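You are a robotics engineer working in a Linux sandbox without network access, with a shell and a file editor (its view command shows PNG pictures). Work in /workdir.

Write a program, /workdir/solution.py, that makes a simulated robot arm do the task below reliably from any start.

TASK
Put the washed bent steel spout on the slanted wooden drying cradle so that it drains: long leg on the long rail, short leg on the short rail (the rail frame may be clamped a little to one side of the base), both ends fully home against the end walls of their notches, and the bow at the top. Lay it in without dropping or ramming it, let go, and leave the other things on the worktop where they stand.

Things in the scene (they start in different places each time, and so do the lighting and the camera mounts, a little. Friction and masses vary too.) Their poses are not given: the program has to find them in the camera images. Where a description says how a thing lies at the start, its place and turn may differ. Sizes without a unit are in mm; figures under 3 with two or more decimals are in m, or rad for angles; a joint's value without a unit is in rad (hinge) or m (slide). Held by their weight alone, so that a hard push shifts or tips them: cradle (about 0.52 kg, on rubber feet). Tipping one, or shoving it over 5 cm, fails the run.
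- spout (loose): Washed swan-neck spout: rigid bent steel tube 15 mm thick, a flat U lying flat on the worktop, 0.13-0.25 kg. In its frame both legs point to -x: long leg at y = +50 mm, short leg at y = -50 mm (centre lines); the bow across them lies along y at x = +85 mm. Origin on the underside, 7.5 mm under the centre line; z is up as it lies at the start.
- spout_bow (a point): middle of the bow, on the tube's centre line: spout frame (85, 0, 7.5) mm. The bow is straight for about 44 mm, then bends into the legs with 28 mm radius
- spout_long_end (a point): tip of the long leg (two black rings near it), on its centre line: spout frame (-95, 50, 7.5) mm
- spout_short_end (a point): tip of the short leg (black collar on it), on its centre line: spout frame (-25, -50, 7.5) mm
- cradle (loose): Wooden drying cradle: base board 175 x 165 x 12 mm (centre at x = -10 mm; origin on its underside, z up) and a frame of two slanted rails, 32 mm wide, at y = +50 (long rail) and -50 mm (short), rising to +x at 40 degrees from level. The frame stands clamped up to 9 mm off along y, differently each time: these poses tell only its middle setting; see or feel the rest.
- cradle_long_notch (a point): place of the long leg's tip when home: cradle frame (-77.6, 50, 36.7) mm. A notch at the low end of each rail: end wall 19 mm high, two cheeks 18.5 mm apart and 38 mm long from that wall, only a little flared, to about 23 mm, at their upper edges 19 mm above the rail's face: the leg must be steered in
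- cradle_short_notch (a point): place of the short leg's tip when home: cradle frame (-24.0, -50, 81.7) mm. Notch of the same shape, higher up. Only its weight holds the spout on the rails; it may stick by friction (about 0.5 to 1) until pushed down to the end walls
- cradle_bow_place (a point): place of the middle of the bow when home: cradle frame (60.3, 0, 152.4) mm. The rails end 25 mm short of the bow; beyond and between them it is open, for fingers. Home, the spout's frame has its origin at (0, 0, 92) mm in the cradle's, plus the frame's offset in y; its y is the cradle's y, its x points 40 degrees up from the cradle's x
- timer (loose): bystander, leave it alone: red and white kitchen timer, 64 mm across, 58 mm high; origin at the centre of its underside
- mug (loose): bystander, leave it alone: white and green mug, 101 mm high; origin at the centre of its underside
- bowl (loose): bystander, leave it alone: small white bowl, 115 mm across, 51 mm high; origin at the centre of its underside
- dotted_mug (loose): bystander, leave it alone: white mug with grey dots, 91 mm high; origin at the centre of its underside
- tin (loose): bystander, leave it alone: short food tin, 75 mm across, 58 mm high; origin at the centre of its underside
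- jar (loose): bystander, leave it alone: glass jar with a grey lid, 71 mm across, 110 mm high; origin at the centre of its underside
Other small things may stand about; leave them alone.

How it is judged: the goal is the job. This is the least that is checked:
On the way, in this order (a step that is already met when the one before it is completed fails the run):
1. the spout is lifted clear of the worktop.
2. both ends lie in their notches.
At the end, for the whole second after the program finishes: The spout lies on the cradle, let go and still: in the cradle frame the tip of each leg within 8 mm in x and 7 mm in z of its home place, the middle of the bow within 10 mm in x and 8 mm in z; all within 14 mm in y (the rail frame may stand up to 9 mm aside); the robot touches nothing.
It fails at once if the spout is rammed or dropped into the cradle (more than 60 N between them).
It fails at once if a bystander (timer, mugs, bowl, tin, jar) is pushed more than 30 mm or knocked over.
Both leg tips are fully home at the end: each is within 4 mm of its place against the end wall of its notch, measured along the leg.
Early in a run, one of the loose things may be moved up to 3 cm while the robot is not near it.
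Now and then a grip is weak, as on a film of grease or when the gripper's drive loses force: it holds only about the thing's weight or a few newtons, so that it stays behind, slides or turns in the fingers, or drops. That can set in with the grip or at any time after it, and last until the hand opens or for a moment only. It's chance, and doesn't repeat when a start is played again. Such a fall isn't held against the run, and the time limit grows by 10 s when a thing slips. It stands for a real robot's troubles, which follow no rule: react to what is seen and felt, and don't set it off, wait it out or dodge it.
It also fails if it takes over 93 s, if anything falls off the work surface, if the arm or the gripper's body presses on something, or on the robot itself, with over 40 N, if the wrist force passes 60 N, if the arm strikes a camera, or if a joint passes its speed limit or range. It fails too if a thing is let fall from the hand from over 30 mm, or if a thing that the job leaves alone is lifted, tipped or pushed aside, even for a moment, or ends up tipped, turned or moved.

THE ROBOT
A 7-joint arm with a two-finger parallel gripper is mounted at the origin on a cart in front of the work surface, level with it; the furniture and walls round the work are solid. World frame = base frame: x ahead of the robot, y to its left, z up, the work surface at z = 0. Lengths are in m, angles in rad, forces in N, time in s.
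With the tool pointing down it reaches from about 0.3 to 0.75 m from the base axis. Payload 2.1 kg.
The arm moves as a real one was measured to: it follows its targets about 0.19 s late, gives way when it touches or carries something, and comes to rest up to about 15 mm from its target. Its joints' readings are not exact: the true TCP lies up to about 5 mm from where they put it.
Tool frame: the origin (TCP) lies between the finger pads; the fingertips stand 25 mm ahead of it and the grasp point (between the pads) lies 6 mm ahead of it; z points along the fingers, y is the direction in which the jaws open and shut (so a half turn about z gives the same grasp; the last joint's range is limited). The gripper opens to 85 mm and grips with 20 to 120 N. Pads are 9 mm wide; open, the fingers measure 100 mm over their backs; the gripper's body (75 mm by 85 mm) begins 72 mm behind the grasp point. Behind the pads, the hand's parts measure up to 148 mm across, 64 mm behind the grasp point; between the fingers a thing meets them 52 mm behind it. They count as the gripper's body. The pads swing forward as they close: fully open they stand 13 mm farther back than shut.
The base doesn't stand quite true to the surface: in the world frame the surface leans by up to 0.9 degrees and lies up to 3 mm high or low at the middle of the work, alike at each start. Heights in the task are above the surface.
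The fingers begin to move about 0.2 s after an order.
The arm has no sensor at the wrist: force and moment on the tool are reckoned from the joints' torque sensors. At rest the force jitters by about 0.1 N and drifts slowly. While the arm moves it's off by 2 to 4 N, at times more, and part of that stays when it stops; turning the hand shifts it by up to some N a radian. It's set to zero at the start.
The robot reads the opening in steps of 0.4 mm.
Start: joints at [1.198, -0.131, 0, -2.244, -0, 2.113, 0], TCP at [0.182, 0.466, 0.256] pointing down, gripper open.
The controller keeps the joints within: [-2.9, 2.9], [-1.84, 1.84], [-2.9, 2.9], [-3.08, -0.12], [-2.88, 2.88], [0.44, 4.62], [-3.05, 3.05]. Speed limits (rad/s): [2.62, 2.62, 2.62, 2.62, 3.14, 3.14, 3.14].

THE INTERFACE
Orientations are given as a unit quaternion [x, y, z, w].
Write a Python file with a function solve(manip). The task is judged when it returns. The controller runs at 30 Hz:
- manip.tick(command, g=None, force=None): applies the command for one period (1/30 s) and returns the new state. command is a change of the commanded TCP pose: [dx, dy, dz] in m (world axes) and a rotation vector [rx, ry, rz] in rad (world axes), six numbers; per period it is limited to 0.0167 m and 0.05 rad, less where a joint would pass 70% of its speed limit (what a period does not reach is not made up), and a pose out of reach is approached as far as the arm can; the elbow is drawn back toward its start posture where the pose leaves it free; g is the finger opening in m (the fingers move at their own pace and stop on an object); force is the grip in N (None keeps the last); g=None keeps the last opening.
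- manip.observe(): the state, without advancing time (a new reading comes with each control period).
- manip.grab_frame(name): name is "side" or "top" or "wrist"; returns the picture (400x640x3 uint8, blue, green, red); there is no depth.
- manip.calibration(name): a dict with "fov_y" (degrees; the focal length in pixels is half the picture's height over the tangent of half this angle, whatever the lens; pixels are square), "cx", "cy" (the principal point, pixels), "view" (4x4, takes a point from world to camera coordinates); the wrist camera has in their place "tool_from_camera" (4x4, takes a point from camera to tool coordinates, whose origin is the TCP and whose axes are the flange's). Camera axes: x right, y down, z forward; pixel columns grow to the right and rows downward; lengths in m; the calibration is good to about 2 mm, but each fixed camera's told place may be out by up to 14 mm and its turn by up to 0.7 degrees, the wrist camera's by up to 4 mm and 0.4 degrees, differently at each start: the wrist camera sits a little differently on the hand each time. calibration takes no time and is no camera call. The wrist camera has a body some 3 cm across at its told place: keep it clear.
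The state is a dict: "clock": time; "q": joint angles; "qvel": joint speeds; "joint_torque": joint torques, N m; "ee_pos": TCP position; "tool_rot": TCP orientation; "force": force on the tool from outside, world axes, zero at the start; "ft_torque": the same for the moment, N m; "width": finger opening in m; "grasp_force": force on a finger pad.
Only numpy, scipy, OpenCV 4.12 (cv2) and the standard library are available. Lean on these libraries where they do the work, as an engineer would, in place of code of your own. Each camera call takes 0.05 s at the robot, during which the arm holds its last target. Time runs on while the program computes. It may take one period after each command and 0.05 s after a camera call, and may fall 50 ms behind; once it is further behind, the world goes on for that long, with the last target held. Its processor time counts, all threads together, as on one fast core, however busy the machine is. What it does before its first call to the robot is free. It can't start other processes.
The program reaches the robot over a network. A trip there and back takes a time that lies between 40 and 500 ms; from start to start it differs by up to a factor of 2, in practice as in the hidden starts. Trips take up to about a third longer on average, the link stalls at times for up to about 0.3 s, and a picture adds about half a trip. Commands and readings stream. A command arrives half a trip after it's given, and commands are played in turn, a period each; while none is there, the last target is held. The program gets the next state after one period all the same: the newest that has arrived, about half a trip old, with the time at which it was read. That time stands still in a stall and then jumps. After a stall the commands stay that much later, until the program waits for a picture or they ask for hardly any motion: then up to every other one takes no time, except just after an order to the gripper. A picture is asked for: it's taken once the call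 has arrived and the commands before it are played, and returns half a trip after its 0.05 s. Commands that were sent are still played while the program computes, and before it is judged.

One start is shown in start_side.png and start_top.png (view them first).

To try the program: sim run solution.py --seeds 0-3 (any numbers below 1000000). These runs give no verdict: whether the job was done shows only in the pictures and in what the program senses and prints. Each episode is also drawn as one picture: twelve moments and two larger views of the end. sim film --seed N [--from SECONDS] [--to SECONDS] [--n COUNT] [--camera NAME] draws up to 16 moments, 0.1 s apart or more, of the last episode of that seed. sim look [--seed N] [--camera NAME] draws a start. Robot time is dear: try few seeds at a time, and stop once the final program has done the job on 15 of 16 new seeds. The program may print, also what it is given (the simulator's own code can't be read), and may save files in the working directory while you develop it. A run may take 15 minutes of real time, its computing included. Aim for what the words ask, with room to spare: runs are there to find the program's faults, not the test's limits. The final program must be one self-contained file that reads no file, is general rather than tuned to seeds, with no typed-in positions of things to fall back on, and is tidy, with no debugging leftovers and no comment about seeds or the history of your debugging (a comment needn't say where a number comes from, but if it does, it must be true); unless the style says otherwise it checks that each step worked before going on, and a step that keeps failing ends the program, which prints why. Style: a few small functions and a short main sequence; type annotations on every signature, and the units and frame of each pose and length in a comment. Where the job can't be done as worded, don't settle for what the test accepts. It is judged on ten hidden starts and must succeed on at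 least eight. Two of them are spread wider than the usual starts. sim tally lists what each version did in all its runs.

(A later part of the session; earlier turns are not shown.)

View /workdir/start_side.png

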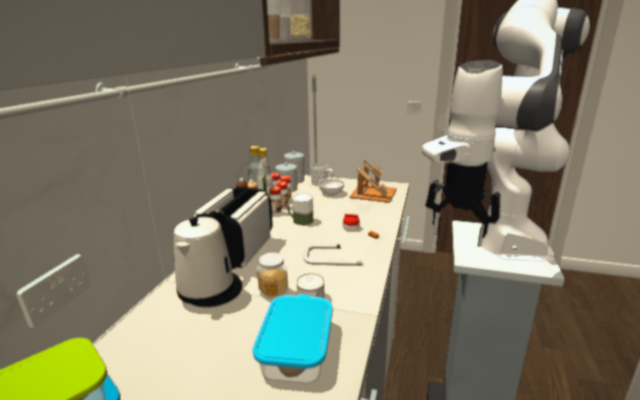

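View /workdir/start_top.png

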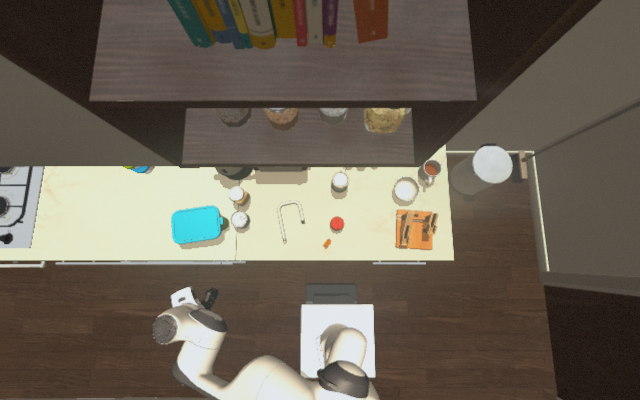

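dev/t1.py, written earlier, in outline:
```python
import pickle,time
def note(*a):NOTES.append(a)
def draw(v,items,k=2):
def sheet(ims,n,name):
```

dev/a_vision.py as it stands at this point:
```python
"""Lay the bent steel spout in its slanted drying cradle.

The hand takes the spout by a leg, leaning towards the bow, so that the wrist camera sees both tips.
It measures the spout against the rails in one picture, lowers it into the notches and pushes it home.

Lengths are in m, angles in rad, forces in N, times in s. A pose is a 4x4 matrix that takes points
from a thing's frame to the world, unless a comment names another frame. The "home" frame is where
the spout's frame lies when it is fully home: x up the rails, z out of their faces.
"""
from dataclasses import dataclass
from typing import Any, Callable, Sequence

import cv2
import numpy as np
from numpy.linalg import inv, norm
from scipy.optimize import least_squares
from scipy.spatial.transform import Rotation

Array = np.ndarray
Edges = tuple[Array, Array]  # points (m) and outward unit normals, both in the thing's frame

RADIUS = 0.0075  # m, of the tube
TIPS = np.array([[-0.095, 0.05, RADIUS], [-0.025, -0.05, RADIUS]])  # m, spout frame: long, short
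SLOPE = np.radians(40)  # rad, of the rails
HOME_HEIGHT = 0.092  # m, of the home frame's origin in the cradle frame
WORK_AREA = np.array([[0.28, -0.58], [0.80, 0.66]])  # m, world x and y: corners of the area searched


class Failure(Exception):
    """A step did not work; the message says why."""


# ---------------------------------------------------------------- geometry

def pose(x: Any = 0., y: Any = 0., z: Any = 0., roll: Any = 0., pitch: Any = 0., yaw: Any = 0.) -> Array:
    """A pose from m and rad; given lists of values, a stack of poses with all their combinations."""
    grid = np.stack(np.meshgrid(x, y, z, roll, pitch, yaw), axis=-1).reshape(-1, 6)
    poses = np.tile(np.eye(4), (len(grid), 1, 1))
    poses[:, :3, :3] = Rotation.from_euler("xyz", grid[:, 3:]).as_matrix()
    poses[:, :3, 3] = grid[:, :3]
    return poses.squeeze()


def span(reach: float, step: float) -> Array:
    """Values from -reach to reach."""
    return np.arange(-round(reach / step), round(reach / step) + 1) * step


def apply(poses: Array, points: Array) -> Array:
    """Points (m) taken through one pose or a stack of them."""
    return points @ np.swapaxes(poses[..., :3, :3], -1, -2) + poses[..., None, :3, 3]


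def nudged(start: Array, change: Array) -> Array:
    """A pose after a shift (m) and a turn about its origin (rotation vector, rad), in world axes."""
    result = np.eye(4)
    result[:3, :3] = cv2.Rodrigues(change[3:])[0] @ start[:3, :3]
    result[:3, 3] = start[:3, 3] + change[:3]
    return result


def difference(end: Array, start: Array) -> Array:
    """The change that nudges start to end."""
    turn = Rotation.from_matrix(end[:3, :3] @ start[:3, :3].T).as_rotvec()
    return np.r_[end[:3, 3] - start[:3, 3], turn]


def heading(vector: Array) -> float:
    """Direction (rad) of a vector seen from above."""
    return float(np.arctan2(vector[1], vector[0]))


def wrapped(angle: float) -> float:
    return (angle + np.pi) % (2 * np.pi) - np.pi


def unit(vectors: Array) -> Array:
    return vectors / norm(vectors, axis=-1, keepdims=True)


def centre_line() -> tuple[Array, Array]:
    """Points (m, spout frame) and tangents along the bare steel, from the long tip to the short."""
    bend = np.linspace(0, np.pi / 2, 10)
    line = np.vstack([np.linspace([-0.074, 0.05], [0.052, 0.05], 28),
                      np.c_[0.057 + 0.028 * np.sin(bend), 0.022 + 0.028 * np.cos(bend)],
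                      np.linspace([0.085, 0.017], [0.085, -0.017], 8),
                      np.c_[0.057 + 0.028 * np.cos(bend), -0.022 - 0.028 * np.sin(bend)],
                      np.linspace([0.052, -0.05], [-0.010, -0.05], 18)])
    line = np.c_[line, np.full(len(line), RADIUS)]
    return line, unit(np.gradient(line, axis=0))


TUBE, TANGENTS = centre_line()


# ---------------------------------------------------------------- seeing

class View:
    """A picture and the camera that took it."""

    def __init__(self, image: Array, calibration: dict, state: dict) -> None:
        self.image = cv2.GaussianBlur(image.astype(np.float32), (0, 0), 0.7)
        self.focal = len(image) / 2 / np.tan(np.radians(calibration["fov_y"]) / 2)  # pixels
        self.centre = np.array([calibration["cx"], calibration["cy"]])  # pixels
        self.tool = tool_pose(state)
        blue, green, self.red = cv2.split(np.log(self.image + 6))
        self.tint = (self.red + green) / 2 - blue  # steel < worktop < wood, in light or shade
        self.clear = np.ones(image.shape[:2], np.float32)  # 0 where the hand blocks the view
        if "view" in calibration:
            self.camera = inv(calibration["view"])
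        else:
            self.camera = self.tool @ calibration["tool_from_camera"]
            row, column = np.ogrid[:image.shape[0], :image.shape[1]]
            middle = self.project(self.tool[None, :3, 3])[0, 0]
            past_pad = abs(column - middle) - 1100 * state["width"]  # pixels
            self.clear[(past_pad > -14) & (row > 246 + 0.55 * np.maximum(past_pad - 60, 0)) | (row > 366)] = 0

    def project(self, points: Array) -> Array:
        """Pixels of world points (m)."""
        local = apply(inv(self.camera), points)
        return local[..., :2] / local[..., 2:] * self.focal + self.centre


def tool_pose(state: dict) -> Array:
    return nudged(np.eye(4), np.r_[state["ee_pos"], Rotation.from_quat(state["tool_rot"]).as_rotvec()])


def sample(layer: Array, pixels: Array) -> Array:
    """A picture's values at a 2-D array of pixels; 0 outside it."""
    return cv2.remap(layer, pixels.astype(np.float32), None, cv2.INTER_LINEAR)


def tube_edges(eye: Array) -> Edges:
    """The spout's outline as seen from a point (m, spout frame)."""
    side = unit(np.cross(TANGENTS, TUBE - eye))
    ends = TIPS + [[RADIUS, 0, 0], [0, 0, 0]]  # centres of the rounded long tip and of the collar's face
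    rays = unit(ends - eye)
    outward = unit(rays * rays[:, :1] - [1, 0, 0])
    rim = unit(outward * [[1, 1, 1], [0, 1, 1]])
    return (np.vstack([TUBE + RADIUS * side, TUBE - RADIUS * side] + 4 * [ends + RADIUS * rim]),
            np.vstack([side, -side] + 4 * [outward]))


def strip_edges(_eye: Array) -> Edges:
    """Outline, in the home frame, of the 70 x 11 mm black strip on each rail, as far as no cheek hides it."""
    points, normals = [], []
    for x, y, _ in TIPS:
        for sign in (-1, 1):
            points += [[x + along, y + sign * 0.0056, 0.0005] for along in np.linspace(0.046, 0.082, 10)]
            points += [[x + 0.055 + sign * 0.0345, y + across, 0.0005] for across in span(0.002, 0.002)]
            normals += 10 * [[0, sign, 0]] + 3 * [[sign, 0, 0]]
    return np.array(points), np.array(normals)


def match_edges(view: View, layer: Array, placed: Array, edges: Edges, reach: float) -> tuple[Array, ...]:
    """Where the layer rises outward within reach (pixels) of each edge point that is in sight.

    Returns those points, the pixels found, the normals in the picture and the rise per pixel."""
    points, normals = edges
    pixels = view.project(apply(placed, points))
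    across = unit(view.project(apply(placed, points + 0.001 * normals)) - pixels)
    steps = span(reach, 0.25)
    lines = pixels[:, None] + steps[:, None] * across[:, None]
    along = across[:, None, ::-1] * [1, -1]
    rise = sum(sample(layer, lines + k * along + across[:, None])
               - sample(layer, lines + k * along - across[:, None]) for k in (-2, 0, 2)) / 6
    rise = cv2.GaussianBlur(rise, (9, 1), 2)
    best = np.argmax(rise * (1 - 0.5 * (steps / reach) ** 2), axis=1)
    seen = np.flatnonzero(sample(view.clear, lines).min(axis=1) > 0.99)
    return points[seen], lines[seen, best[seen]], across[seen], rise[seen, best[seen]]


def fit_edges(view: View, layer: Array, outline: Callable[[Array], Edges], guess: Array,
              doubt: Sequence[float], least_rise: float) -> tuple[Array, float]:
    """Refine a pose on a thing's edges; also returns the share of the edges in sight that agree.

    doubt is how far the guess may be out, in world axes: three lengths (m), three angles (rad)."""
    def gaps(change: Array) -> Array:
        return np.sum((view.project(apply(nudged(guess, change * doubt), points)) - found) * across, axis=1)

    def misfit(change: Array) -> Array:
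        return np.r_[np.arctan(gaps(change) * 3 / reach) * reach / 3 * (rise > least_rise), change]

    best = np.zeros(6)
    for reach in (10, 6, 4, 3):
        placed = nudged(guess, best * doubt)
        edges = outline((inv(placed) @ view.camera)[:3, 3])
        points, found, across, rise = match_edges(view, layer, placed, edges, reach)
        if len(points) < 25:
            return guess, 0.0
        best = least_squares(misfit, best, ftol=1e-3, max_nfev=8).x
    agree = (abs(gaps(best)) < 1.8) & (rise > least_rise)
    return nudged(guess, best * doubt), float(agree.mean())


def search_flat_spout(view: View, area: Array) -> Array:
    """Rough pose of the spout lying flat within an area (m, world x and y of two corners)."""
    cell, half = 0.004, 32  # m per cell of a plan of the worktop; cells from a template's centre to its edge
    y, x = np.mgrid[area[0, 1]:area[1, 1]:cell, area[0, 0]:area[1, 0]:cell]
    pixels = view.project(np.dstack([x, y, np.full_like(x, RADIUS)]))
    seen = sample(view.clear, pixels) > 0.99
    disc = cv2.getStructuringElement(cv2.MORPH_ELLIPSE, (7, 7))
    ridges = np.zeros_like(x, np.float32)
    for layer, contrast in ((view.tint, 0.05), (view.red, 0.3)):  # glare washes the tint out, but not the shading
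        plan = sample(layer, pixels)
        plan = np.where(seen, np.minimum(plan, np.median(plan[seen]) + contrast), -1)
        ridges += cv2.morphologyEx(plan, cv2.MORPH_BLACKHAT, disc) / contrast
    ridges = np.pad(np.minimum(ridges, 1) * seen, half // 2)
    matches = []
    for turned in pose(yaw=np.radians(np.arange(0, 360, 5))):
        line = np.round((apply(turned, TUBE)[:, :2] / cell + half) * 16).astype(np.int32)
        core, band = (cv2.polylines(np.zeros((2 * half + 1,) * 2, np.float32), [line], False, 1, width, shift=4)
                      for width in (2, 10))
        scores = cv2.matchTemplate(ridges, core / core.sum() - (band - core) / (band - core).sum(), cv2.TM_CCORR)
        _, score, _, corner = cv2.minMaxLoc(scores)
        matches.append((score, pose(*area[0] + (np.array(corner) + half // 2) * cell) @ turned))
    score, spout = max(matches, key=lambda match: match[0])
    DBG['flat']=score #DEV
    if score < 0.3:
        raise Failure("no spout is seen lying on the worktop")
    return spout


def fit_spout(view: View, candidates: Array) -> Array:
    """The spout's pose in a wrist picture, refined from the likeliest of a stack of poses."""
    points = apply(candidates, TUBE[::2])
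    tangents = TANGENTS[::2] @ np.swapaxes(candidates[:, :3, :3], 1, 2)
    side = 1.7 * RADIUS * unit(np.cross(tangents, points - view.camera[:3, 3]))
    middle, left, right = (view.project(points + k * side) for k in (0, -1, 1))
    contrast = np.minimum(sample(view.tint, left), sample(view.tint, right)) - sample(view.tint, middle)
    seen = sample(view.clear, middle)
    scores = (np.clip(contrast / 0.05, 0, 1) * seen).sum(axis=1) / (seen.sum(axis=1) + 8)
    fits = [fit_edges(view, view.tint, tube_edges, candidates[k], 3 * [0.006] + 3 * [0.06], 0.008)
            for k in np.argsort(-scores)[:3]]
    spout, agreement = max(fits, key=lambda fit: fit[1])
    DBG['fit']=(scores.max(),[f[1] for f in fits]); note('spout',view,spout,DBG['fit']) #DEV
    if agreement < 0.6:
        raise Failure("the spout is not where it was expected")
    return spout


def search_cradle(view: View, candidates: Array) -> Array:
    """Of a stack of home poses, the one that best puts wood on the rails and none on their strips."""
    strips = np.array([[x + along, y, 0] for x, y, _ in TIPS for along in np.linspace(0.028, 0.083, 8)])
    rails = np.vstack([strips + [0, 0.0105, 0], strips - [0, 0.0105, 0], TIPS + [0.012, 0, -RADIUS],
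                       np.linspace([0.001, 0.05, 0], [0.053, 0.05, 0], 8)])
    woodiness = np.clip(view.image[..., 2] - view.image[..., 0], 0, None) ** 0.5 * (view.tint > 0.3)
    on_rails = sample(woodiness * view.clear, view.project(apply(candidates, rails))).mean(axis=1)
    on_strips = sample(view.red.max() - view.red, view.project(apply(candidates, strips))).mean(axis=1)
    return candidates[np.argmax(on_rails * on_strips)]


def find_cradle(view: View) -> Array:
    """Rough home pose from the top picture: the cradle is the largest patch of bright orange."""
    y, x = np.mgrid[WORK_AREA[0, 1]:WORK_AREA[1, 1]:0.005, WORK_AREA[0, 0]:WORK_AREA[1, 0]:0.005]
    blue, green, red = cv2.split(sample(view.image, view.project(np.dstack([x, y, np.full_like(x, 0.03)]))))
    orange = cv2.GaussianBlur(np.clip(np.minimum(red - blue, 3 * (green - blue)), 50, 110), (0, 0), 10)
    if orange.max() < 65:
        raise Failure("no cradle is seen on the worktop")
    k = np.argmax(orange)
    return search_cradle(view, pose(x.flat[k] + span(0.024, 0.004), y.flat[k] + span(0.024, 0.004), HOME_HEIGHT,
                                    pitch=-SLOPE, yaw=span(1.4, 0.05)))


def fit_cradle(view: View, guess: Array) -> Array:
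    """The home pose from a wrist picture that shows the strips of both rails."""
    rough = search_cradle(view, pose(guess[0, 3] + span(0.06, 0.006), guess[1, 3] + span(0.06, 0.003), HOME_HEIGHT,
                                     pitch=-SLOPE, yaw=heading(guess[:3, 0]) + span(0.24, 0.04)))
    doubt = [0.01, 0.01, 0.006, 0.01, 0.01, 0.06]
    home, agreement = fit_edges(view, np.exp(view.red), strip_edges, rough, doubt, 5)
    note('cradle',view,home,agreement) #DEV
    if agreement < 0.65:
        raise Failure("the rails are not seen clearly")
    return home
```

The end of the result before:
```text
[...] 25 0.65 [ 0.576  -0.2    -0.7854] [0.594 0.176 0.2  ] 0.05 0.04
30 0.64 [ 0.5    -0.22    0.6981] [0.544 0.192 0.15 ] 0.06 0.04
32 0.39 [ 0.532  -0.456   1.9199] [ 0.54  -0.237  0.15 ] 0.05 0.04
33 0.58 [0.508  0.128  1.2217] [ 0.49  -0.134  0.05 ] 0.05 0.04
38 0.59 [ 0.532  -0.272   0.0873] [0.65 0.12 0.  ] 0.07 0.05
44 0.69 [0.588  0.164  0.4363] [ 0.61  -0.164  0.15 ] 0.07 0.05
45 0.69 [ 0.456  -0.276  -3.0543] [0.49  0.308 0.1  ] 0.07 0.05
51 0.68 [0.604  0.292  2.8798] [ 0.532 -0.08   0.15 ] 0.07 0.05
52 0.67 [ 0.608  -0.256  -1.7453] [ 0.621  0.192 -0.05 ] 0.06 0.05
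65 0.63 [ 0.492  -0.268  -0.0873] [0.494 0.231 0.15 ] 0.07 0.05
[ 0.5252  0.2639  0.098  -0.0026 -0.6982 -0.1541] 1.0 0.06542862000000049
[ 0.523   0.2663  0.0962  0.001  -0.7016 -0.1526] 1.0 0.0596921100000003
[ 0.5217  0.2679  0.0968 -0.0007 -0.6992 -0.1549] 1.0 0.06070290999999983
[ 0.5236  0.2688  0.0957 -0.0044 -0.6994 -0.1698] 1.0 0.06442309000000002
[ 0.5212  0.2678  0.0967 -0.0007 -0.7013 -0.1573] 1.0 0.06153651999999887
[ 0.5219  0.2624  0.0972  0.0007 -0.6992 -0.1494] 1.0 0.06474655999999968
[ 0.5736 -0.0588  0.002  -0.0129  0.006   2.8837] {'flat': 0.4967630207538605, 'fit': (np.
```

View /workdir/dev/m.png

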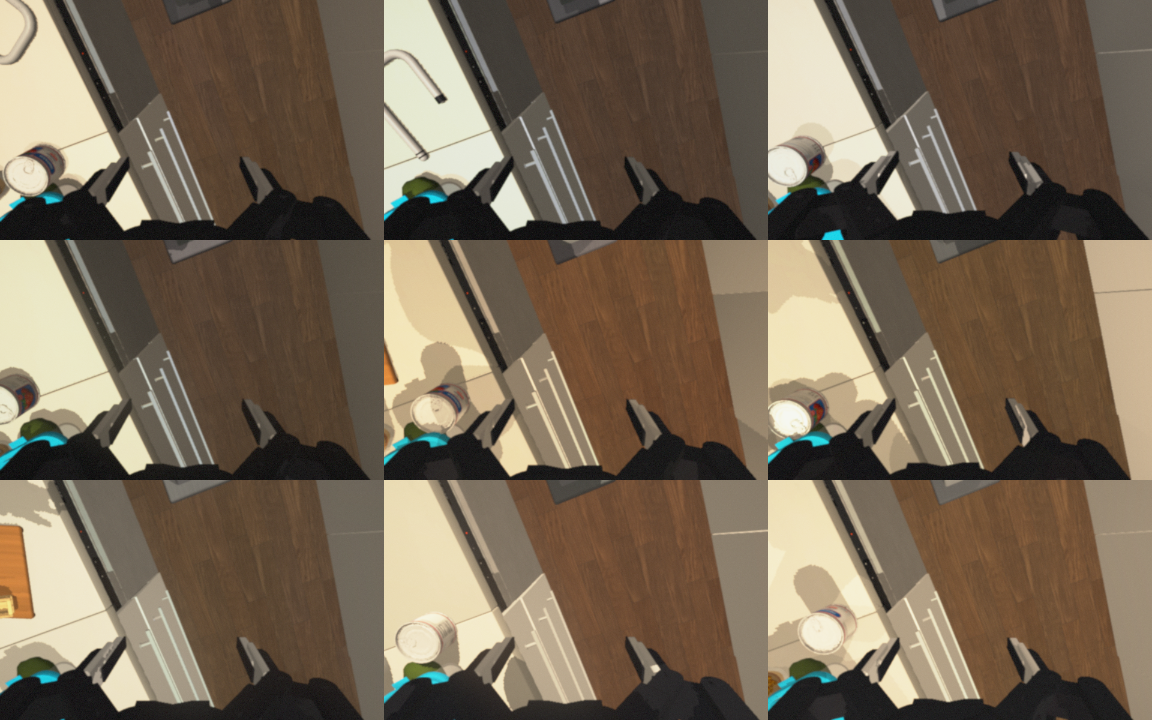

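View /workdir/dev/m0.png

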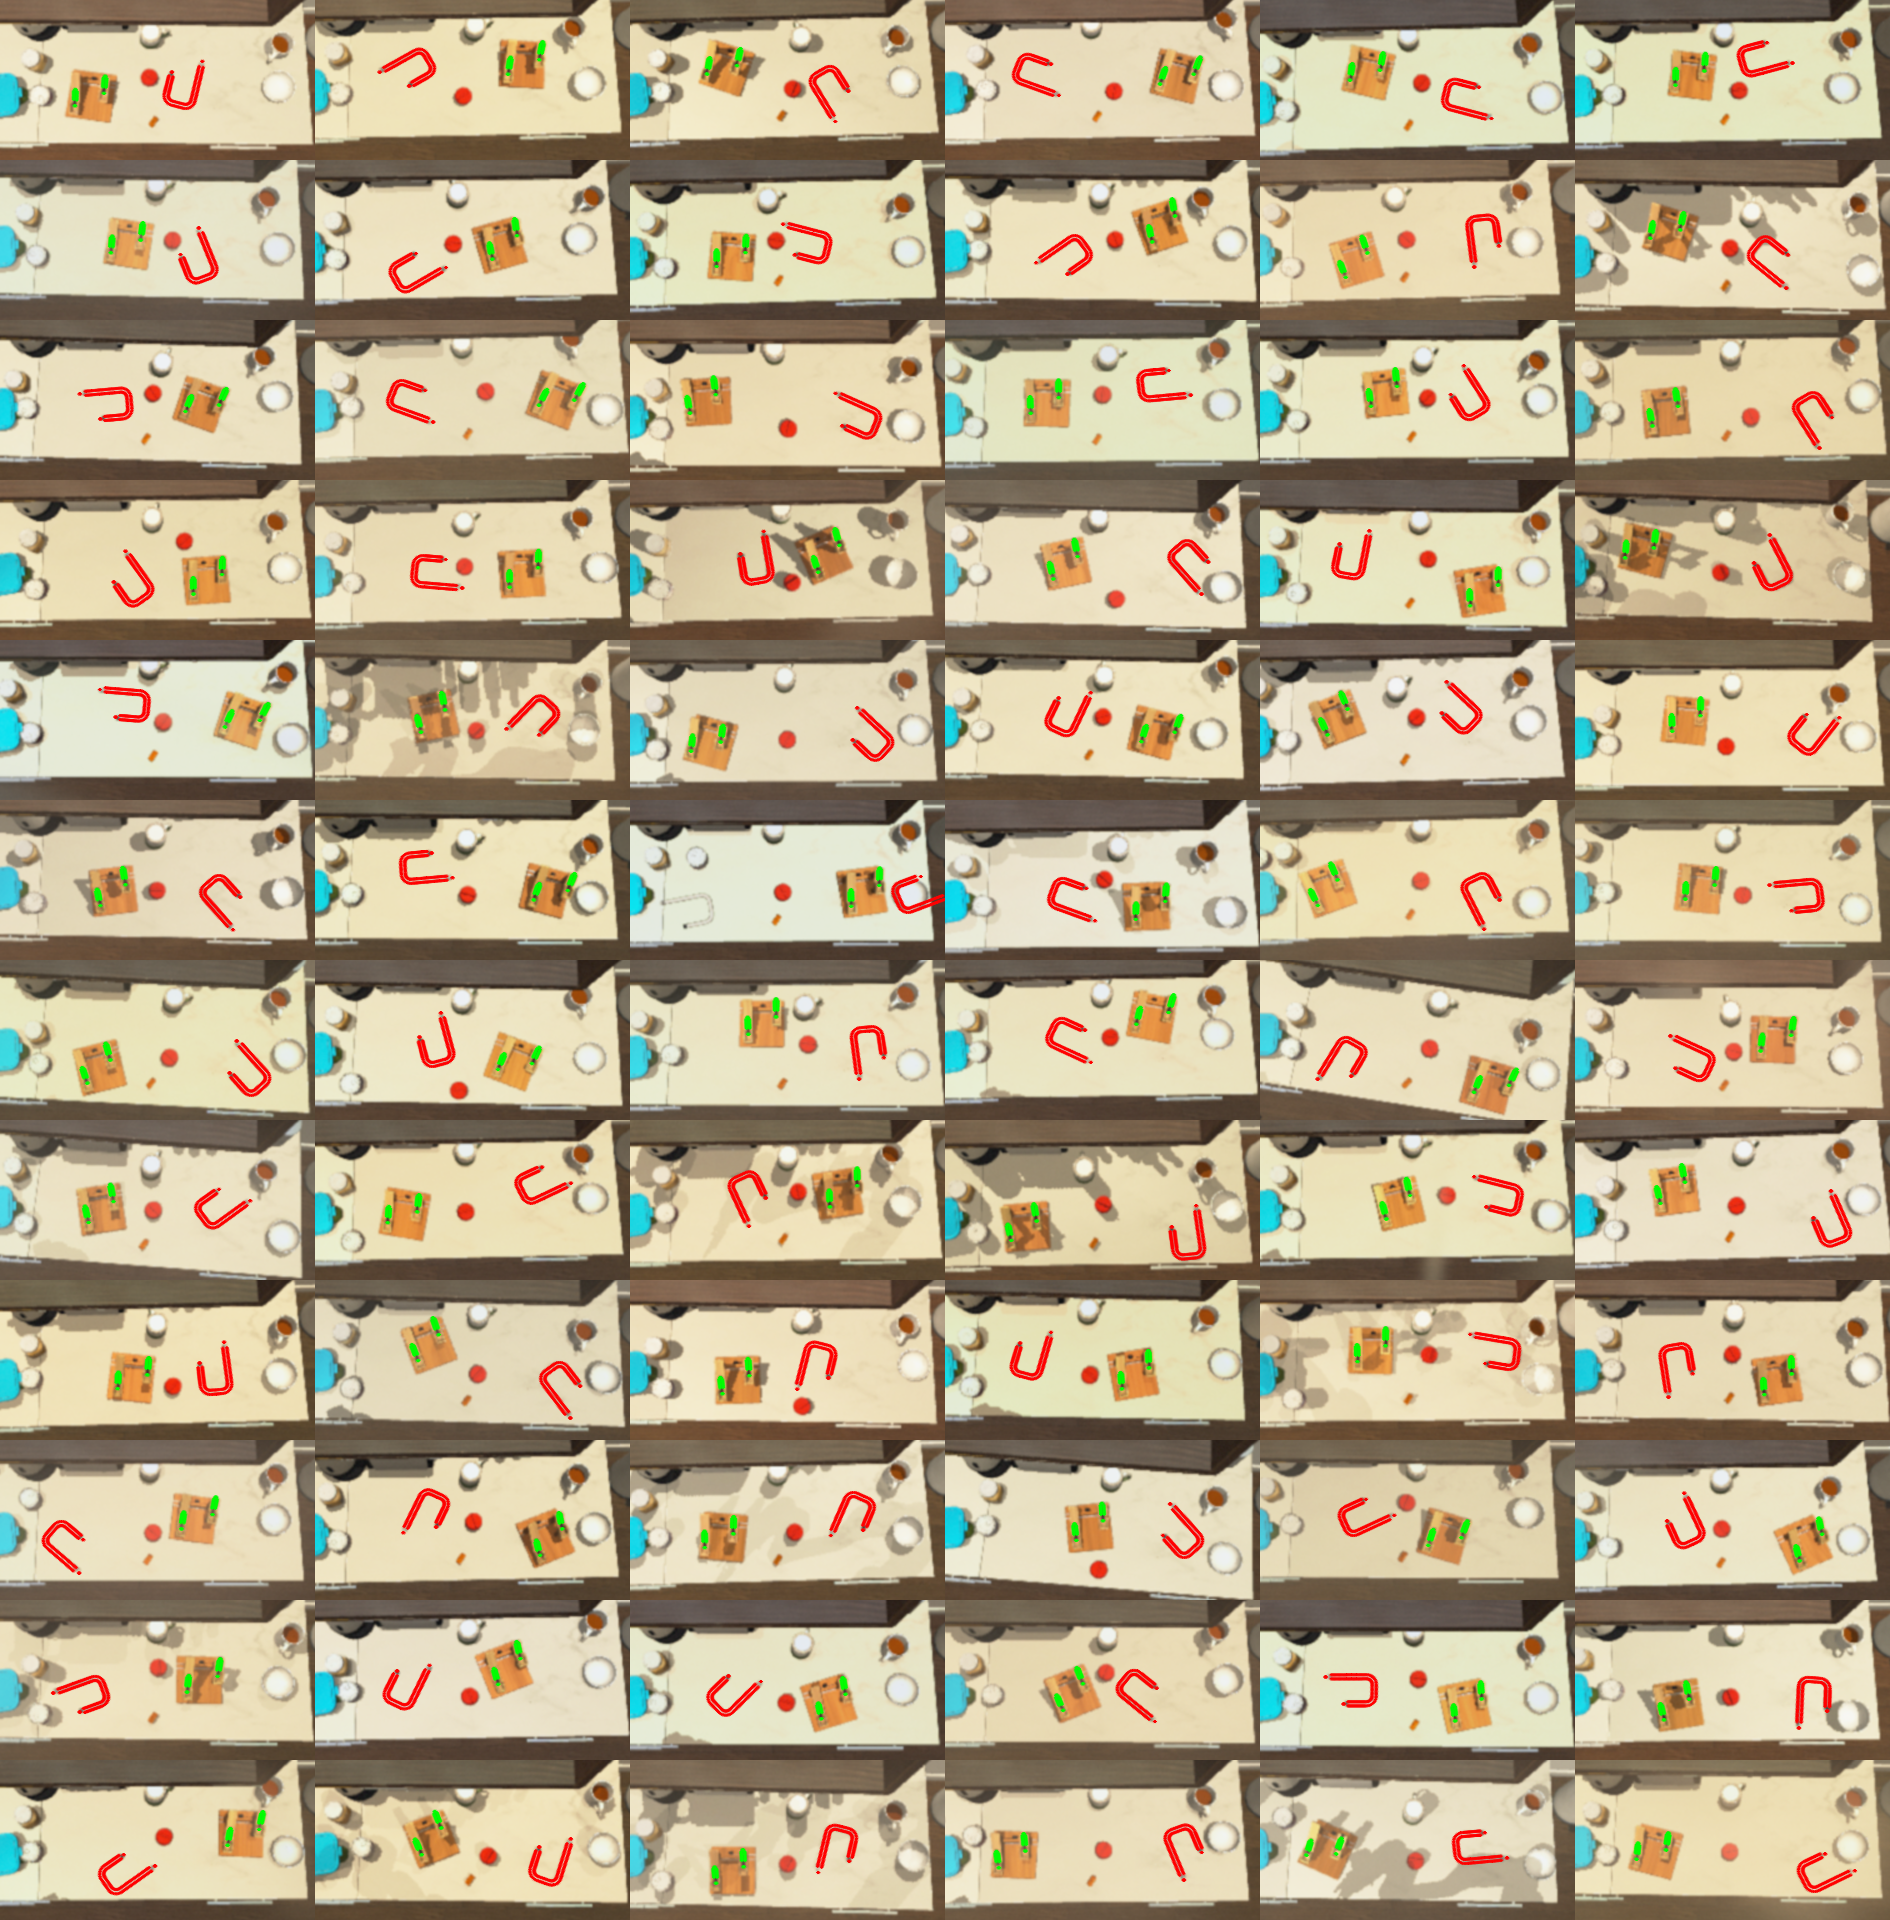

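```bash
cd /workdir; for s in 54 40; do p=$(sim look --seed $s --camera wrist | awk '{print $2}'); mv $p dev/wr/$s.png; done; cat > dev/t4.py <<'E'
import sys;sys.path.insert(0,'dev')
from t1 import *
cal,pics,log=pickle.load(open('dev/probe.pkl','rb'));o=[]
for im in (cv2.imread('dev/wr/32.png')[70:280,:130],cv2.imread('dev/wr/7.png')[:210,:130],cv2.imread('dev/wr/54.png')[30:240,:130],pics[14][1][80:290,90:220],cv2.resize(cv2.imread('dev/top/32.png')[190:274,228:280],(130,210))):
    v=View(im,cal['top'],pics[0][2]);g=np.log(v.image[...,1]+6);print(np.percentile(im.reshape(-1,3),[50,90,99],axis=0))
    r=[im]
    for L in(v.tint,v.tint+.1*g,v.tint+.2*g,v.tint+.12*np.clip((g-np.percentile(g,95))/.4+1,0,1)):
        r.append(cv2.cvtColor(np.clip((L-np.median(L))*700+150,0,255).astype('u1'),8))
    o.append(cv2.resize(np.hstack(r),None,fx=1.5,fy=1.5))
sheet(o,2,'dev/m.png')
E
python3 dev/t4.py
```

View /workdir/dev/m.png

```text
[[209. 232. 229.]
 [214. 234. 231.]
 [219. 234. 232.]]
[[192. 227. 239.]
 [197. 230. 240.]
 [199. 231. 241.]]
[[189. 224. 235.]
 [193. 227. 236.]
 [200. 228. 237.]]
[[133. 161. 178.]
 [136. 164. 180.]
 [152. 168. 182.]]
[[213. 233. 229.]
 [219. 235. 230.]
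 [231. 235. 230.]]
```

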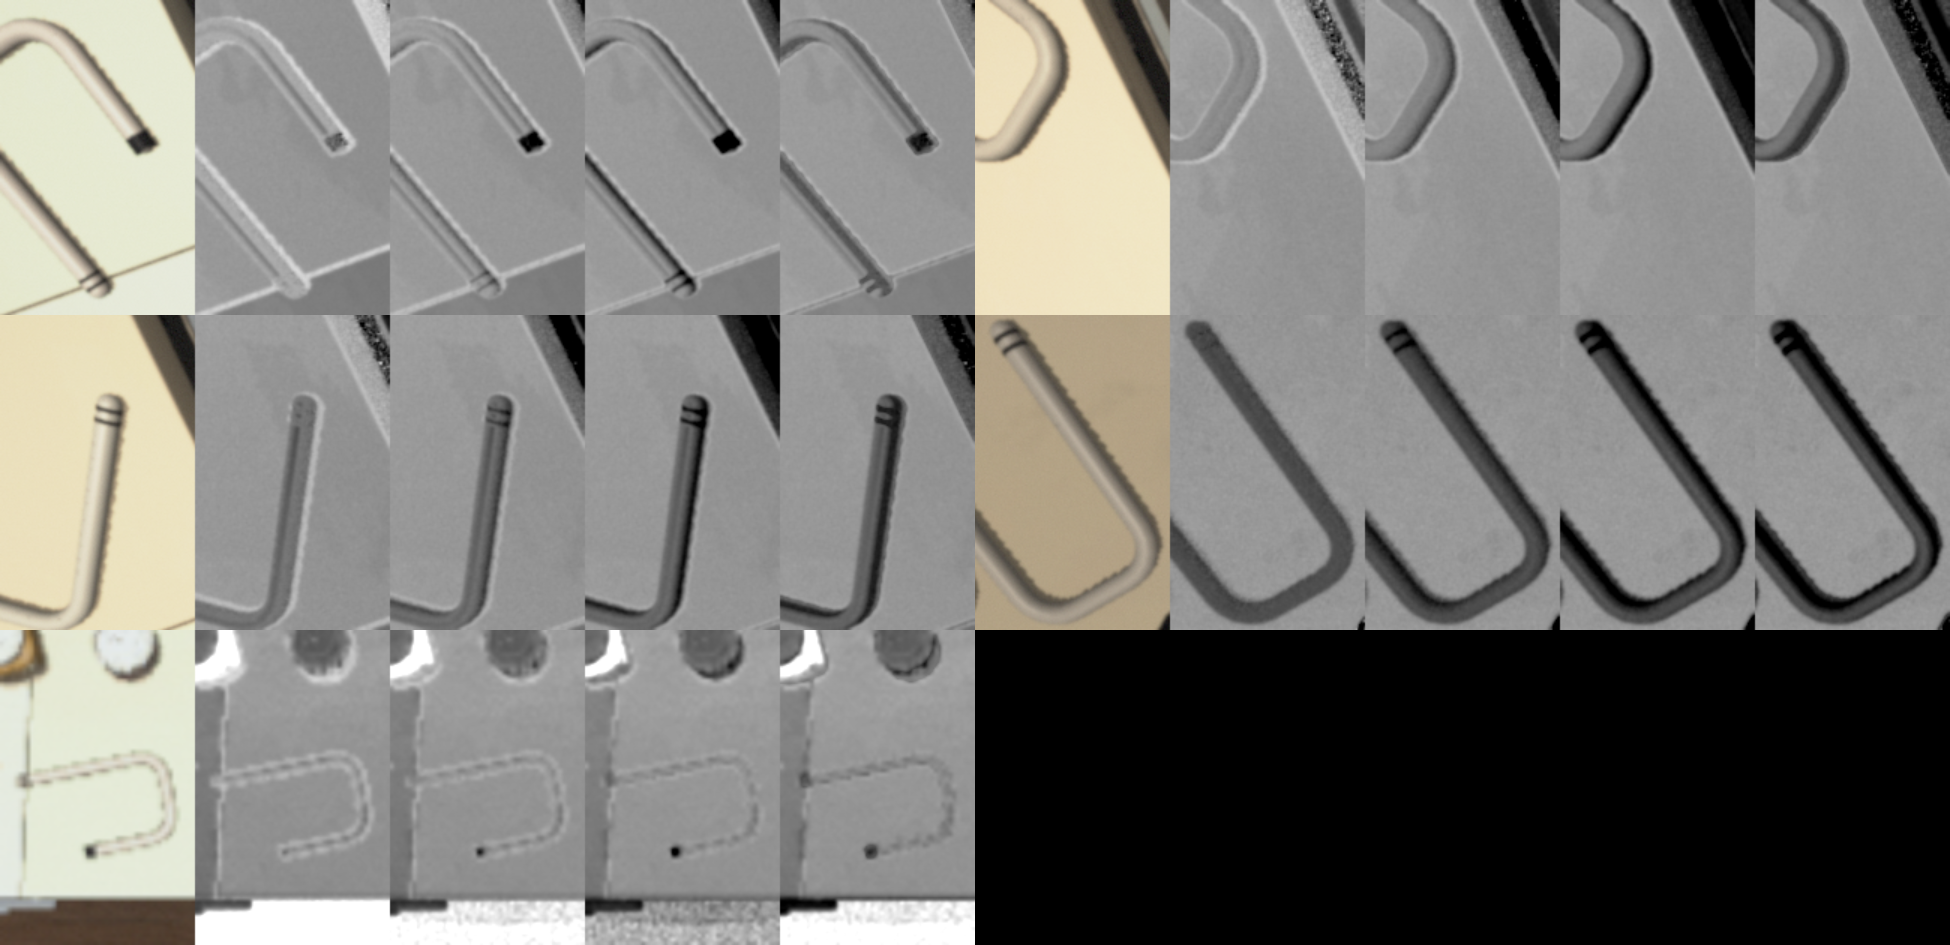

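```bash
cd /workdir; cat > dev/t5.py <<'E'
import sys;sys.path.insert(0,'dev')
from t1 import *
cal,pics,log=pickle.load(open('dev/probe.pkl','rb'))
V=[View(cv2.imread(f'dev/top/{i}.png'),cal['top'],pics[0][2]) for i in range(72)]
TR=[search_flat_spout(v,WORK_AREA if i!=32 else np.array([[.4,.28],[.56,.5]]))[:2,3] for i,v in enumerate(V)]
pickle.dump(TR,open('dev/tr.pkl','wb'))
cell,half=.004,32;area=WORK_AREA;y,x=np.mgrid[area[0,1]:area[1,1]:cell,area[0,0]:area[1,0]:cell];pix=V[0].project(np.dstack([x,y,x*0+RADIUS]))
TM=[]
for t in pose(yaw=np.radians(np.arange(0,360,5))):
    line=np.round((apply(t,TUBE)[:,:2]/cell+half)*16).astype('i4');core,band=(cv2.polylines(np.zeros((65,65),'f4'),[line],False,1,w,shift=4) for w in(2,10));TM.append(core/core.sum()-(band-core)/(band-core).sum())
disc=cv2.getStructuringElement(2,(7,7))
for kr,al,c1,c2 in[(0,0,.05,.3),(0,0,.04,9),(0,.05,.04,9),(0,.05,.04,.5),(0,0,.04,.5),(.4,0,.04,9),(.4,0,.04,.5),(.4,.05,.04,9),(0,.1,.04,9)]:
    o=[]
    for v,tr in zip(V,TR):
        b,g,r=cv2.split(np.log(v.image+6));rid=0
        for L,c in((g-b+kr*(g-r)+al*g,c1),(g,c2)):
            p=sample(L,pix);rid=rid+cv2.morphologyEx(np.minimum(p,np.median(p)+c),6,disc)/c
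        rid=np.pad(np.minimum(rid,1),half);S=np.max([cv2.matchTemplate(rid,t,2) for t in TM],0);n=np.hypot(x-tr[0],y-tr[1]);o.append((S[n<.015].max(),S[n>.15].max()))
    o=np.array(o);m=o[:,0]-o[:,1];print(kr,al,c1,c2,np.sort(m)[:4],np.argsort(m)[:4],o[:,0].min(),o[:,1].max())
E
python3 dev/t5.py
```

```text
Traceback (most recent call last):
  File "/workdir/dev/t5.py", line 5, in <module>
    TR=[search_flat_spout(v,WORK_AREA if i!=32 else np.array([[.4,.28],[.56,.5]]))[:2,3] for i,v in enumerate(V)]
        ~~~~~~~~~~~~~~~~~^^^^^^^^^^^^^^^^^^^^^^^^^^^^^^^^^^^^^^^^^^^^^^^^^^^^^^^^^
  File "<string>", line 220, in search_flat_spout
t1.Failure: no spout is seen lying on the worktop
```

```bash
cd /workdir; sed -i 's/if score < 0.3:/if score < 0.15:/' dev/a_vision.py; python3 dev/t5.py
```

```text
0 0 0.05 0.3 [0.0431 0.1109 0.1209 0.1227] [32 38 16  7] 0.51200527 0.5475712
0 0 0.04 9 [0.0868 0.1495 0.1714 0.1913] [32 33  7 38] 0.46437693 0.4398163
0 0.05 0.04 9 [0.1214 0.1975 0.2723 0.2829] [32  7 33 44] 0.47657645 0.44859648
0 0.05 0.04 0.5 [0.1384 0.2201 0.2237 0.239 ] [32 50 20  7] 0.55615705 0.5138295
0 0 0.04 0.5 [0.1274 0.1995 0.2245 0.2393] [32  7 16 38] 0.5424454 0.49906397
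0.4 0 0.04 9 [0.1566 0.1602 0.2121 0.2587] [ 7 16 38 33] 0.4819736 0.44222498
0.4 0 0.04 0.5 [0.132  0.1558 0.2217 0.2259] [16  7 38 20] 0.5788608 0.49449915
0.4 0.05 0.04 9 [0.143  0.1646 0.2302 0.2551] [16  7 38 31] 0.55067265 0.5021168
0 0.1 0.04 9 [0.1177 0.2386 0.2832 0.292 ] [32  7 38 45] 0.494676 0.48132756
```

```bash
cd /workdir; python3 - <<'E'
s=open('dev/a_vision.py').read()
a=s.index('    seen = sample(view.clear, pixels) > 0.99');b=s.index('    matches = []')
s=s[:a]+'''    plan, seen = sample(view.tint, pixels), sample(view.clear, pixels) > 0.99
    plan = np.where(seen, np.minimum(plan, np.median(plan[seen]) + STEEL_CONTRAST), -1)
    ridges = cv2.morphologyEx(plan, cv2.MORPH_BLACKHAT, cv2.getStructuringElement(cv2.MORPH_ELLIPSE, (7, 7)))
    ridges = np.pad(np.minimum(ridges / STEEL_CONTRAST, 1) * seen, half // 2)
'''+s[b:]
s=s.replace('self.tint = (self.red + green) / 2 - blue ','self.tint = 1.2 * green - blue - 0.15 * self.red ').replace('contrast / 0.05','contrast / STEEL_CONTRAST').replace('score < 0.15','score < 0.3')
s=s.replace("\n\n\nclass Failure","\nSTEEL_CONTRAST = 0.04  # by which the worktop's tint exceeds the steel's, at least\n\n\nclass Failure")
s=s.replace("np.clip(view.image[..., 2] - view.image[..., 0], 0, None) ** 0.5 * (view.tint > 0.3)","np.sqrt(np.maximum(view.image[..., 2] - 1.4 * view.image[..., 0], 0))")
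open('dev/a_vision.py','w').write(s)
E
cat > dev/b_arm.py <<'E'


# ---------------------------------------------------------------- moving

RATE = 30  # commands per s
TRAVEL_HEIGHT = 0.185  # m, of the TCP: over the cradle, with the wrist under the wall cupboard
OPEN, AJAR = 0.085, 0.033  # m, finger openings
GRIP = 90  # N
FORCE_LIMIT = 35  # N on the tool


def under_cupboard(tool: Array) -> Array:
    """A tool pose, lowered as far as the top of the wrist needs to clear the wall cupboard."""
    x, _, z = apply(tool, np.array([[0, 0, -0.355]]))[0]  # m, world
    return nudged(tool, np.r_[0, 0, min(0, 0.545 + 2 * max(0, 0.52 - x) - z), 0, 0, 0])


def split(tool: Array) -> Array:
    """A tool pose as position (m), lean (rotation vector, rad) and twist from facing outward (rad)."""
    x, y, z, w = Rotation.from_matrix(tool[:3, :3] * [1, -1, -1]).as_quat()
    yaw = 2 * np.arctan2(z, w)
    lean = (Rotation.from_quat([x, y, z, w]) * Rotation.from_euler("z", -yaw)).as_rotvec()
    return np.r_[tool[:3, 3], lean, wrapped(yaw - heading(tool[:3, 3]))]


def joined(parts: Array) -> Array:
    """The tool pose that splits into these parts."""
    return nudged(pose(roll=np.pi, yaw=heading(parts) + parts[6]), parts[:6])


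class Arm:
    """Smooth moves of a soft arm whose readings come late."""

    def __init__(self, manip: Any) -> None:
        self.manip = manip
        self.state = manip.observe()
        self.goal = self.sent = self.tool  # tool poses: wanted, and last commanded
        self.bias = np.zeros(6)  # nudge (m, rad) added to the goal against joint friction and load
        self.eased_bias = np.zeros(6)
        self.opening = OPEN
        self.trips: list[float] = []  # s, over the network and back

    @property
    def tool(self) -> Array:
        return tool_pose(self.state)

    @property
    def holding(self) -> bool:
        return self.opening == 0 and 0.009 < self.state["width"] < 0.022

    def tick(self) -> None:
        self.eased_bias += 0.35 * (self.bias - self.eased_bias)
        target = nudged(self.goal, self.eased_bias)
        self.state = self.manip.tick(difference(target, self.sent), self.opening, GRIP)
        self.sent = target
        LOG.append((self.goal,target,self.state)) #DEV

    def rest(self, wait: float = 0.3) -> None:
        """Hold until the readings are `wait` s past the last command and show the tool at rest."""
        due = self.state["clock"] + np.median(self.trips) + wait
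        while self.state["clock"] < due + 1:
            before, since = self.tool, self.state["clock"]
            while self.state["clock"] < since + 0.09:
                self.tick()
            if self.state["clock"] > due and norm(difference(self.tool, before)[:3]) < 0.0005:
                return

    def move(self, goal: Array, speed: float = 0.25) -> None:
        """Send the tool straight to a pose at a mean speed (m/s), twisting the way the last joint can."""
        start, end = split(self.goal), split(goal)
        most = 2.96 + 0.3 * min(norm(end[3:6]), 0.35)  # rad; a leaning hand twists a little farther
        end[6] = np.clip(end[6], -most, most)
        turn = abs(end[6] - start[6] + heading(end) - heading(start))
        seconds = max(norm(end[:3] - start[:3]) / speed, norm(end[3:6] - start[3:6]) / 0.3,
                      turn / 0.85, abs(end[6] - start[6]) / 1.0, 0.3)
        for phase in np.linspace(0, 1, int(seconds * RATE) + 2)[1:]:
            self.goal = under_cupboard(joined(start + (end - start) * phase ** 2 * (3 - 2 * phase)))
            self.tick()
            if norm(self.state["force"]) > FORCE_LIMIT:
                self.relax()
                self.rest()
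                raise Failure("the hand ran into something")

    def correct(self) -> Array:
        """Come to rest, then aim off by what the tool still misses; returns that nudge (m, rad)."""
        self.rest()
        miss = difference(self.goal, self.tool)
        self.bias = self.bias + np.clip(miss, -0.015 * np.repeat([1, 3], 3), 0.015 * np.repeat([1, 3], 3))
        say('miss',self.state['clock'],miss*1000) #DEV
        return miss

    def press(self, direction: Array, travel: float, force: float) -> bool:
        """Creep up to `travel` m along a world direction; True if `force` N resisted it."""
        free, step = np.array(self.state["force"]), 0.0005  # N, m
        for _ in range(int(travel / step)):
            self.goal = nudged(self.goal, np.r_[direction * step, 0, 0, 0])
            self.tick()
            if (free - self.state["force"]) @ direction > force:
                break
        self.rest(0.15)
        say('press',self.state['clock'],(free - self.state["force"]) @ direction,difference(self.goal,self.tool)*1000) #DEV
        return (free - self.state["force"]) @ direction > force

    def relax(self) -> None:
        """Stop pushing: ease the target back to where the tool is."""
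        self.goal = self.tool
        self.bias, self.eased_bias = np.zeros(6), difference(self.sent, self.goal)

    def grip(self, opening: float) -> None:
        """Set the finger opening (m) and wait for the fingers."""
        self.opening = opening
        self.rest(0.65)

    def look(self, camera: str = "wrist") -> View:
        asked = self.manip.observe()["clock"]
        image = self.manip.grab_frame(camera)
        self.state = self.manip.observe()
        self.trips.append(np.clip((self.state["clock"] - asked - 0.05) / 1.5, 0.05, 0.65))
        PICS.append((camera,image,self.manip.calibration(camera),self.state)) #DEV
        return View(image, self.manip.calibration(camera), self.state)
E
cat > dev/c_task.py <<'E'


# ---------------------------------------------------------------- the job

PINCH = 0.019  # m along the tool's z, from the TCP to the centre line of a tube taken off the worktop


def crowding(top: View, spout: Array, side: int) -> float:
    """Share of the room for the knuckles outside a leg (+1 long, -1 short) that is not bare worktop."""
    x, y = np.meshgrid(np.linspace(0.015, 0.075, 12), np.linspace(0.088, 0.118, 7))  # m, spout frame
    room = sample(top.image, top.project(apply(spout, np.dstack([x, side * y, 0 * x])) + [0, 0, 0.05]))
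    bare = sample(top.image, top.project(apply(spout, np.dstack([x - 0.02, y - 0.1, 0 * x]))))
    return float(np.mean(abs(room - np.median(bare, axis=(0, 1))).max(axis=2) > 14))


def choose_grasp(spout: Array, crowded: dict[int, float]) -> Array:
    """Tool pose in the spout frame: on a leg, abreast of the centre of mass, leaning towards the bow.

    Best is the long leg and half the rails' slope; neighbours, the back row or the reach may forbid it."""
    hand = np.array([[0, 0.066, -0.06], [0, -0.066, -0.06], [0.045, 0, -0.15], [0.075, 0.075, -0.18]])  # m, tool
    options = []
    for side, along in ((1, 0.024), (-1, 0.036)):
        for lean in np.radians([8, 12, 16, 20]):
            grasp = pose(along, side * 0.05, RADIUS, np.pi, lean) @ pose(z=-PINCH)
            reach = norm((spout @ grasp @ [0, 0, -0.273, 1])[:2])  # m, from the base axis to the wrist
            too_far = max(0, apply(spout @ grasp, hand)[:, 0].max() - 0.72) + max(0, reach - 0.76, 0.39 - reach)
            options.append((100 * too_far + 15 * crowded[side] - 0.5 * side - 8 * lean, grasp))
    return min(options, key=lambda option: option[0])[1]


def find_spout(arm: Arm, top: View) -> tuple[Array, Array]:
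    """The lying spout's pose, seen from close above, and the grasp for it (tool pose, spout frame)."""
    rough = search_flat_spout(top, WORK_AREA)
    crowded = {side: crowding(top, rough, side) for side in (1, -1)}
    arm.move(pose(*rough[:2, 3], TRAVEL_HEIGHT, np.pi, yaw=heading(rough[:3, 0])), 0.3)
    arm.rest()
    view = arm.look()
    rough = search_flat_spout(view, rough[:2, 3] + [[-0.17], [0.17]])
    spout = fit_spout(view, rough @ pose(span(0.003, 0.003), span(0.003, 0.003), yaw=span(0.04, 0.04)))
    say('crowd',crowded,DBG) #DEV
    return spout, choose_grasp(spout, crowded)


def see_held(view: View, held: Array) -> Array:
    """The spout's pose in the tool frame, given where it was last."""
    return inv(view.tool) @ fit_spout(view, view.tool @ held @ pose(
        span(0.004, 0.004), span(0.006, 0.002), span(0.004, 0.004), yaw=span(0.03, 0.03)))


def pick(arm: Arm, spout: Array, grasp: Array) -> Array:
    """Take the spout off the worktop; returns its pose in the tool frame."""
    arm.opening = AJAR
    arm.move(pose(z=0.09) @ spout @ grasp)
    arm.move(pose(z=0.04) @ spout @ grasp, 0.1)
    arm.correct()
    arm.move(pose(z=0.022) @ spout @ grasp, 0.1)
    arm.correct()
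    arm.move(pose(z=0.008) @ spout @ grasp, 0.1)
    arm.press(np.array([0, 0, -1]), 0.03, 5)
    arm.relax()
    arm.grip(0)
    say('width',arm.state['width'],arm.state['grasp_force'],six(inv(spout@grasp)@arm.tool)) #DEV
    arm.move(pose(z=0.04) @ arm.goal, 0.08)
    arm.rest()
    held=see_held(arm.look(), inv(grasp))
    say('held',six(grasp@held)) #DEV
    return held


def carry(arm: Arm, held: Array, home: Array) -> tuple[Array, Array]:
    arm.move(pose(z=TRAVEL_HEIGHT - arm.goal[2, 3]) @ arm.goal, 0.15)
    aside = -0.9 * inv(held)[1, 3]
    arm.move(home @ pose(0.045, aside, 0.065) @ inv(held), 0.2)
    arm.rest(0.45)
    view = arm.look()
    return see_held(view, held), fit_cradle(view, home)


def lay_in(arm: Arm, held: Array, home: Array) -> None:
    for height in (0.062, 0.046, 0.034, 0.025):
        arm.move(home @ pose(0.007 + 0.65 * height, 0, height) @ inv(held), 0.06)
        if height < 0.06: arm.correct()
    arm.rest()
    h=see_held(arm.look(), held); say('dheld',six(inv(held)@h),'tips',tip_errors(arm.tool@h,home)*1000)
    arm.move(home @ pose(0.005, 0, -0.003) @ inv(held), 0.03)
    arm.rest()
    h=see_held(arm.look(), held); say('dheld',six(inv(held)@h),'tips',tip_errors(arm.tool@h,home)*1000)
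    arm.press(-home[:3, 0], 0.025, 8)
    h=see_held(arm.look(), held); say('dheld',six(inv(held)@h),'tips',tip_errors(arm.tool@h,home)*1000)
    arm.relax()
    arm.grip(AJAR)
    arm.move(home @ pose(0.02, 0, 0.04) @ inv(home) @ arm.goal, 0.08)
    arm.rest()
    v=arm.look();say('final',tip_errors(v.tool@see_held(v,inv(v.tool)@home),home)*1000)


def tip_errors(spout: Array, home: Array) -> Array:
    """How far (m, home frame) the long and the short tip are from their places."""
    return (apply(inv(home) @ spout, TIPS) - TIPS).ravel()


def solve(manip: Any) -> None:
    cv2.setNumThreads(1)
    arm = Arm(manip)
    top = arm.look("top")
    home = find_cradle(top)
    spout, grasp = find_spout(arm, top)
    say('spout',six(spout),'grasp',six(grasp),'home',six(home))
    held = pick(arm, spout, grasp)
    held, home = carry(arm, held, home)
    say('held',six(grasp@held),'home',six(home))
    lay_in(arm, held, home)
E
cat > dev/d_dev.py <<'E'

import pickle,traceback
DBG={};NOTES=[];LOG=[];PICS=[]
np.set_printoptions(precision=1,suppress=True,linewidth=200)
def six(P):return np.r_[P[:3,3]*1000,Rotation.from_matrix(P[:3,:3]).as_euler('xyz',degrees=True)]
def say(*a):print(*[round(float(x),3) if isinstance(x,(float,np.floating)) else x for x in a])
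def note(kind,view,P,info):NOTES.append((len(PICS)-1,kind,P));print('  see',len(PICS)-1,kind,' '.join('%.2f'%x for x in np.hstack(info if kind=='spout' else [info])))
_solve=solve
def solve(manip):
    try:_solve(manip)
    except Exception:print(traceback.format_exc()[-600:])
    finally:
        n='dev/rec/%d.pkl'%(manip.calibration('top')['cx']*1e4%1e5);pickle.dump((PICS,NOTES,LOG),open(n,'wb'));print(n)
E
cat > dev/build.sh <<'E'
cd /workdir; cat dev/a_vision.py dev/b_arm.py dev/c_task.py dev/d_dev.py > dev/try.py; cat dev/a_vision.py dev/b_arm.py dev/c_task.py | grep -v '#DEV' > solution.py
E
cat > dev/show.py <<'E'
import sys;sys.path.insert(0,'dev')
from t1 import *
PICS,N,LOG=pickle.load(open(f'dev/rec/{sys.argv[1]}.pkl','rb'));sel=list(map(int,sys.argv[2:])) or range(len(PICS));k=1.5 if len(sel)<5 else 1
sheet([draw(View(*PICS[i][1:]),[n[1:] for n in N if n[0]==i],k) for i in sel],2 if k>1 else 3,'dev/m.png')
E
mkdir -p dev/rec; python3 dev/t1.py | cut -c1-90 | awk 'NR>72 || $2<0.65'; sh dev/build.sh; sim run dev/try.py --seeds 2
```

```text
7 0.57 [0.472  0.232  2.0944] [ 0.57  -0.075  0.25 ] 0.06 0.05
16 0.62 [ 0.6   -0.152 -2.618] [0.611 0.152 0.1  ] 0.06 0.04
32 0.55 [ 0.46    0.392  -1.3963] [ 0.54  -0.237  0.15 ] 0.06 0.05
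38 0.6 [ 0.532  -0.272   0.0873] [0.65 0.12 0.  ] 0.06 0.05
[ 0.5252  0.2639  0.098  -0.0026 -0.6982 -0.1541] 1.0 0.0682378400000001
[ 0.523   0.2663  0.0962  0.001  -0.7016 -0.1526] 1.0 0.06668376999999914
[ 0.5217  0.2679  0.0968 -0.0007 -0.6992 -0.1549] 1.0 0.06552384999999994
[ 0.5236  0.2688  0.0957 -0.0044 -0.6994 -0.1698] 1.0 0.06246640999999897
[ 0.5212  0.2678  0.0967 -0.0007 -0.7013 -0.1573] 1.0 0.06263564999999893
[ 0.5219  0.2624  0.0972  0.0007 -0.6992 -0.1494] 1.0 0.06598709000000014
[ 0.5734 -0.0591  0.0025 -0.0134  0.004   2.8853] {'flat': 0.5249584317207336, 'fit': (np.
seed 2: ran (1.93 s, 0.16 s of it while the program computed)
  peaks (forces smoothed over 0.04 s; joint_speed as a share of its limit): {'wrist_N': 0.05, 'joint_speed': 0.0}
  printed:
        ~~~~~~~~~~~~~~^^^^^^^^^^^^^^^^^^^^^^^^^^^^^^^^^^^^^^^^^^^^^^^^^^^^^^^^^^^^^^
      File "/workdir/dev/try.py", line 286, in under_cupboard
        return nudged(tool, np.r_[0, 0, min(0, 0.545 + 2 * max(0, 0.52 - x) - z), 0, 0, 0])
      File "/workdir/dev/try.py", line 58, in nudged
        result[:3, :3] = cv2.Rodrigues(change[3:])[0] @ start[:3, :3]
                         ~~~~~~~~~~~~~^^^^^^^^^^^^
    cv2.error: OpenCV(4.12.0) /io/opencv/modules/calib3d/src/calibration_base.cpp:151: error: (-210:Unsupported format or combination of formats) The matrices must have 32f or 64f data type in function 'Rodrigues'
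    
    
    dev/rec/2241.pkl
1 run
```

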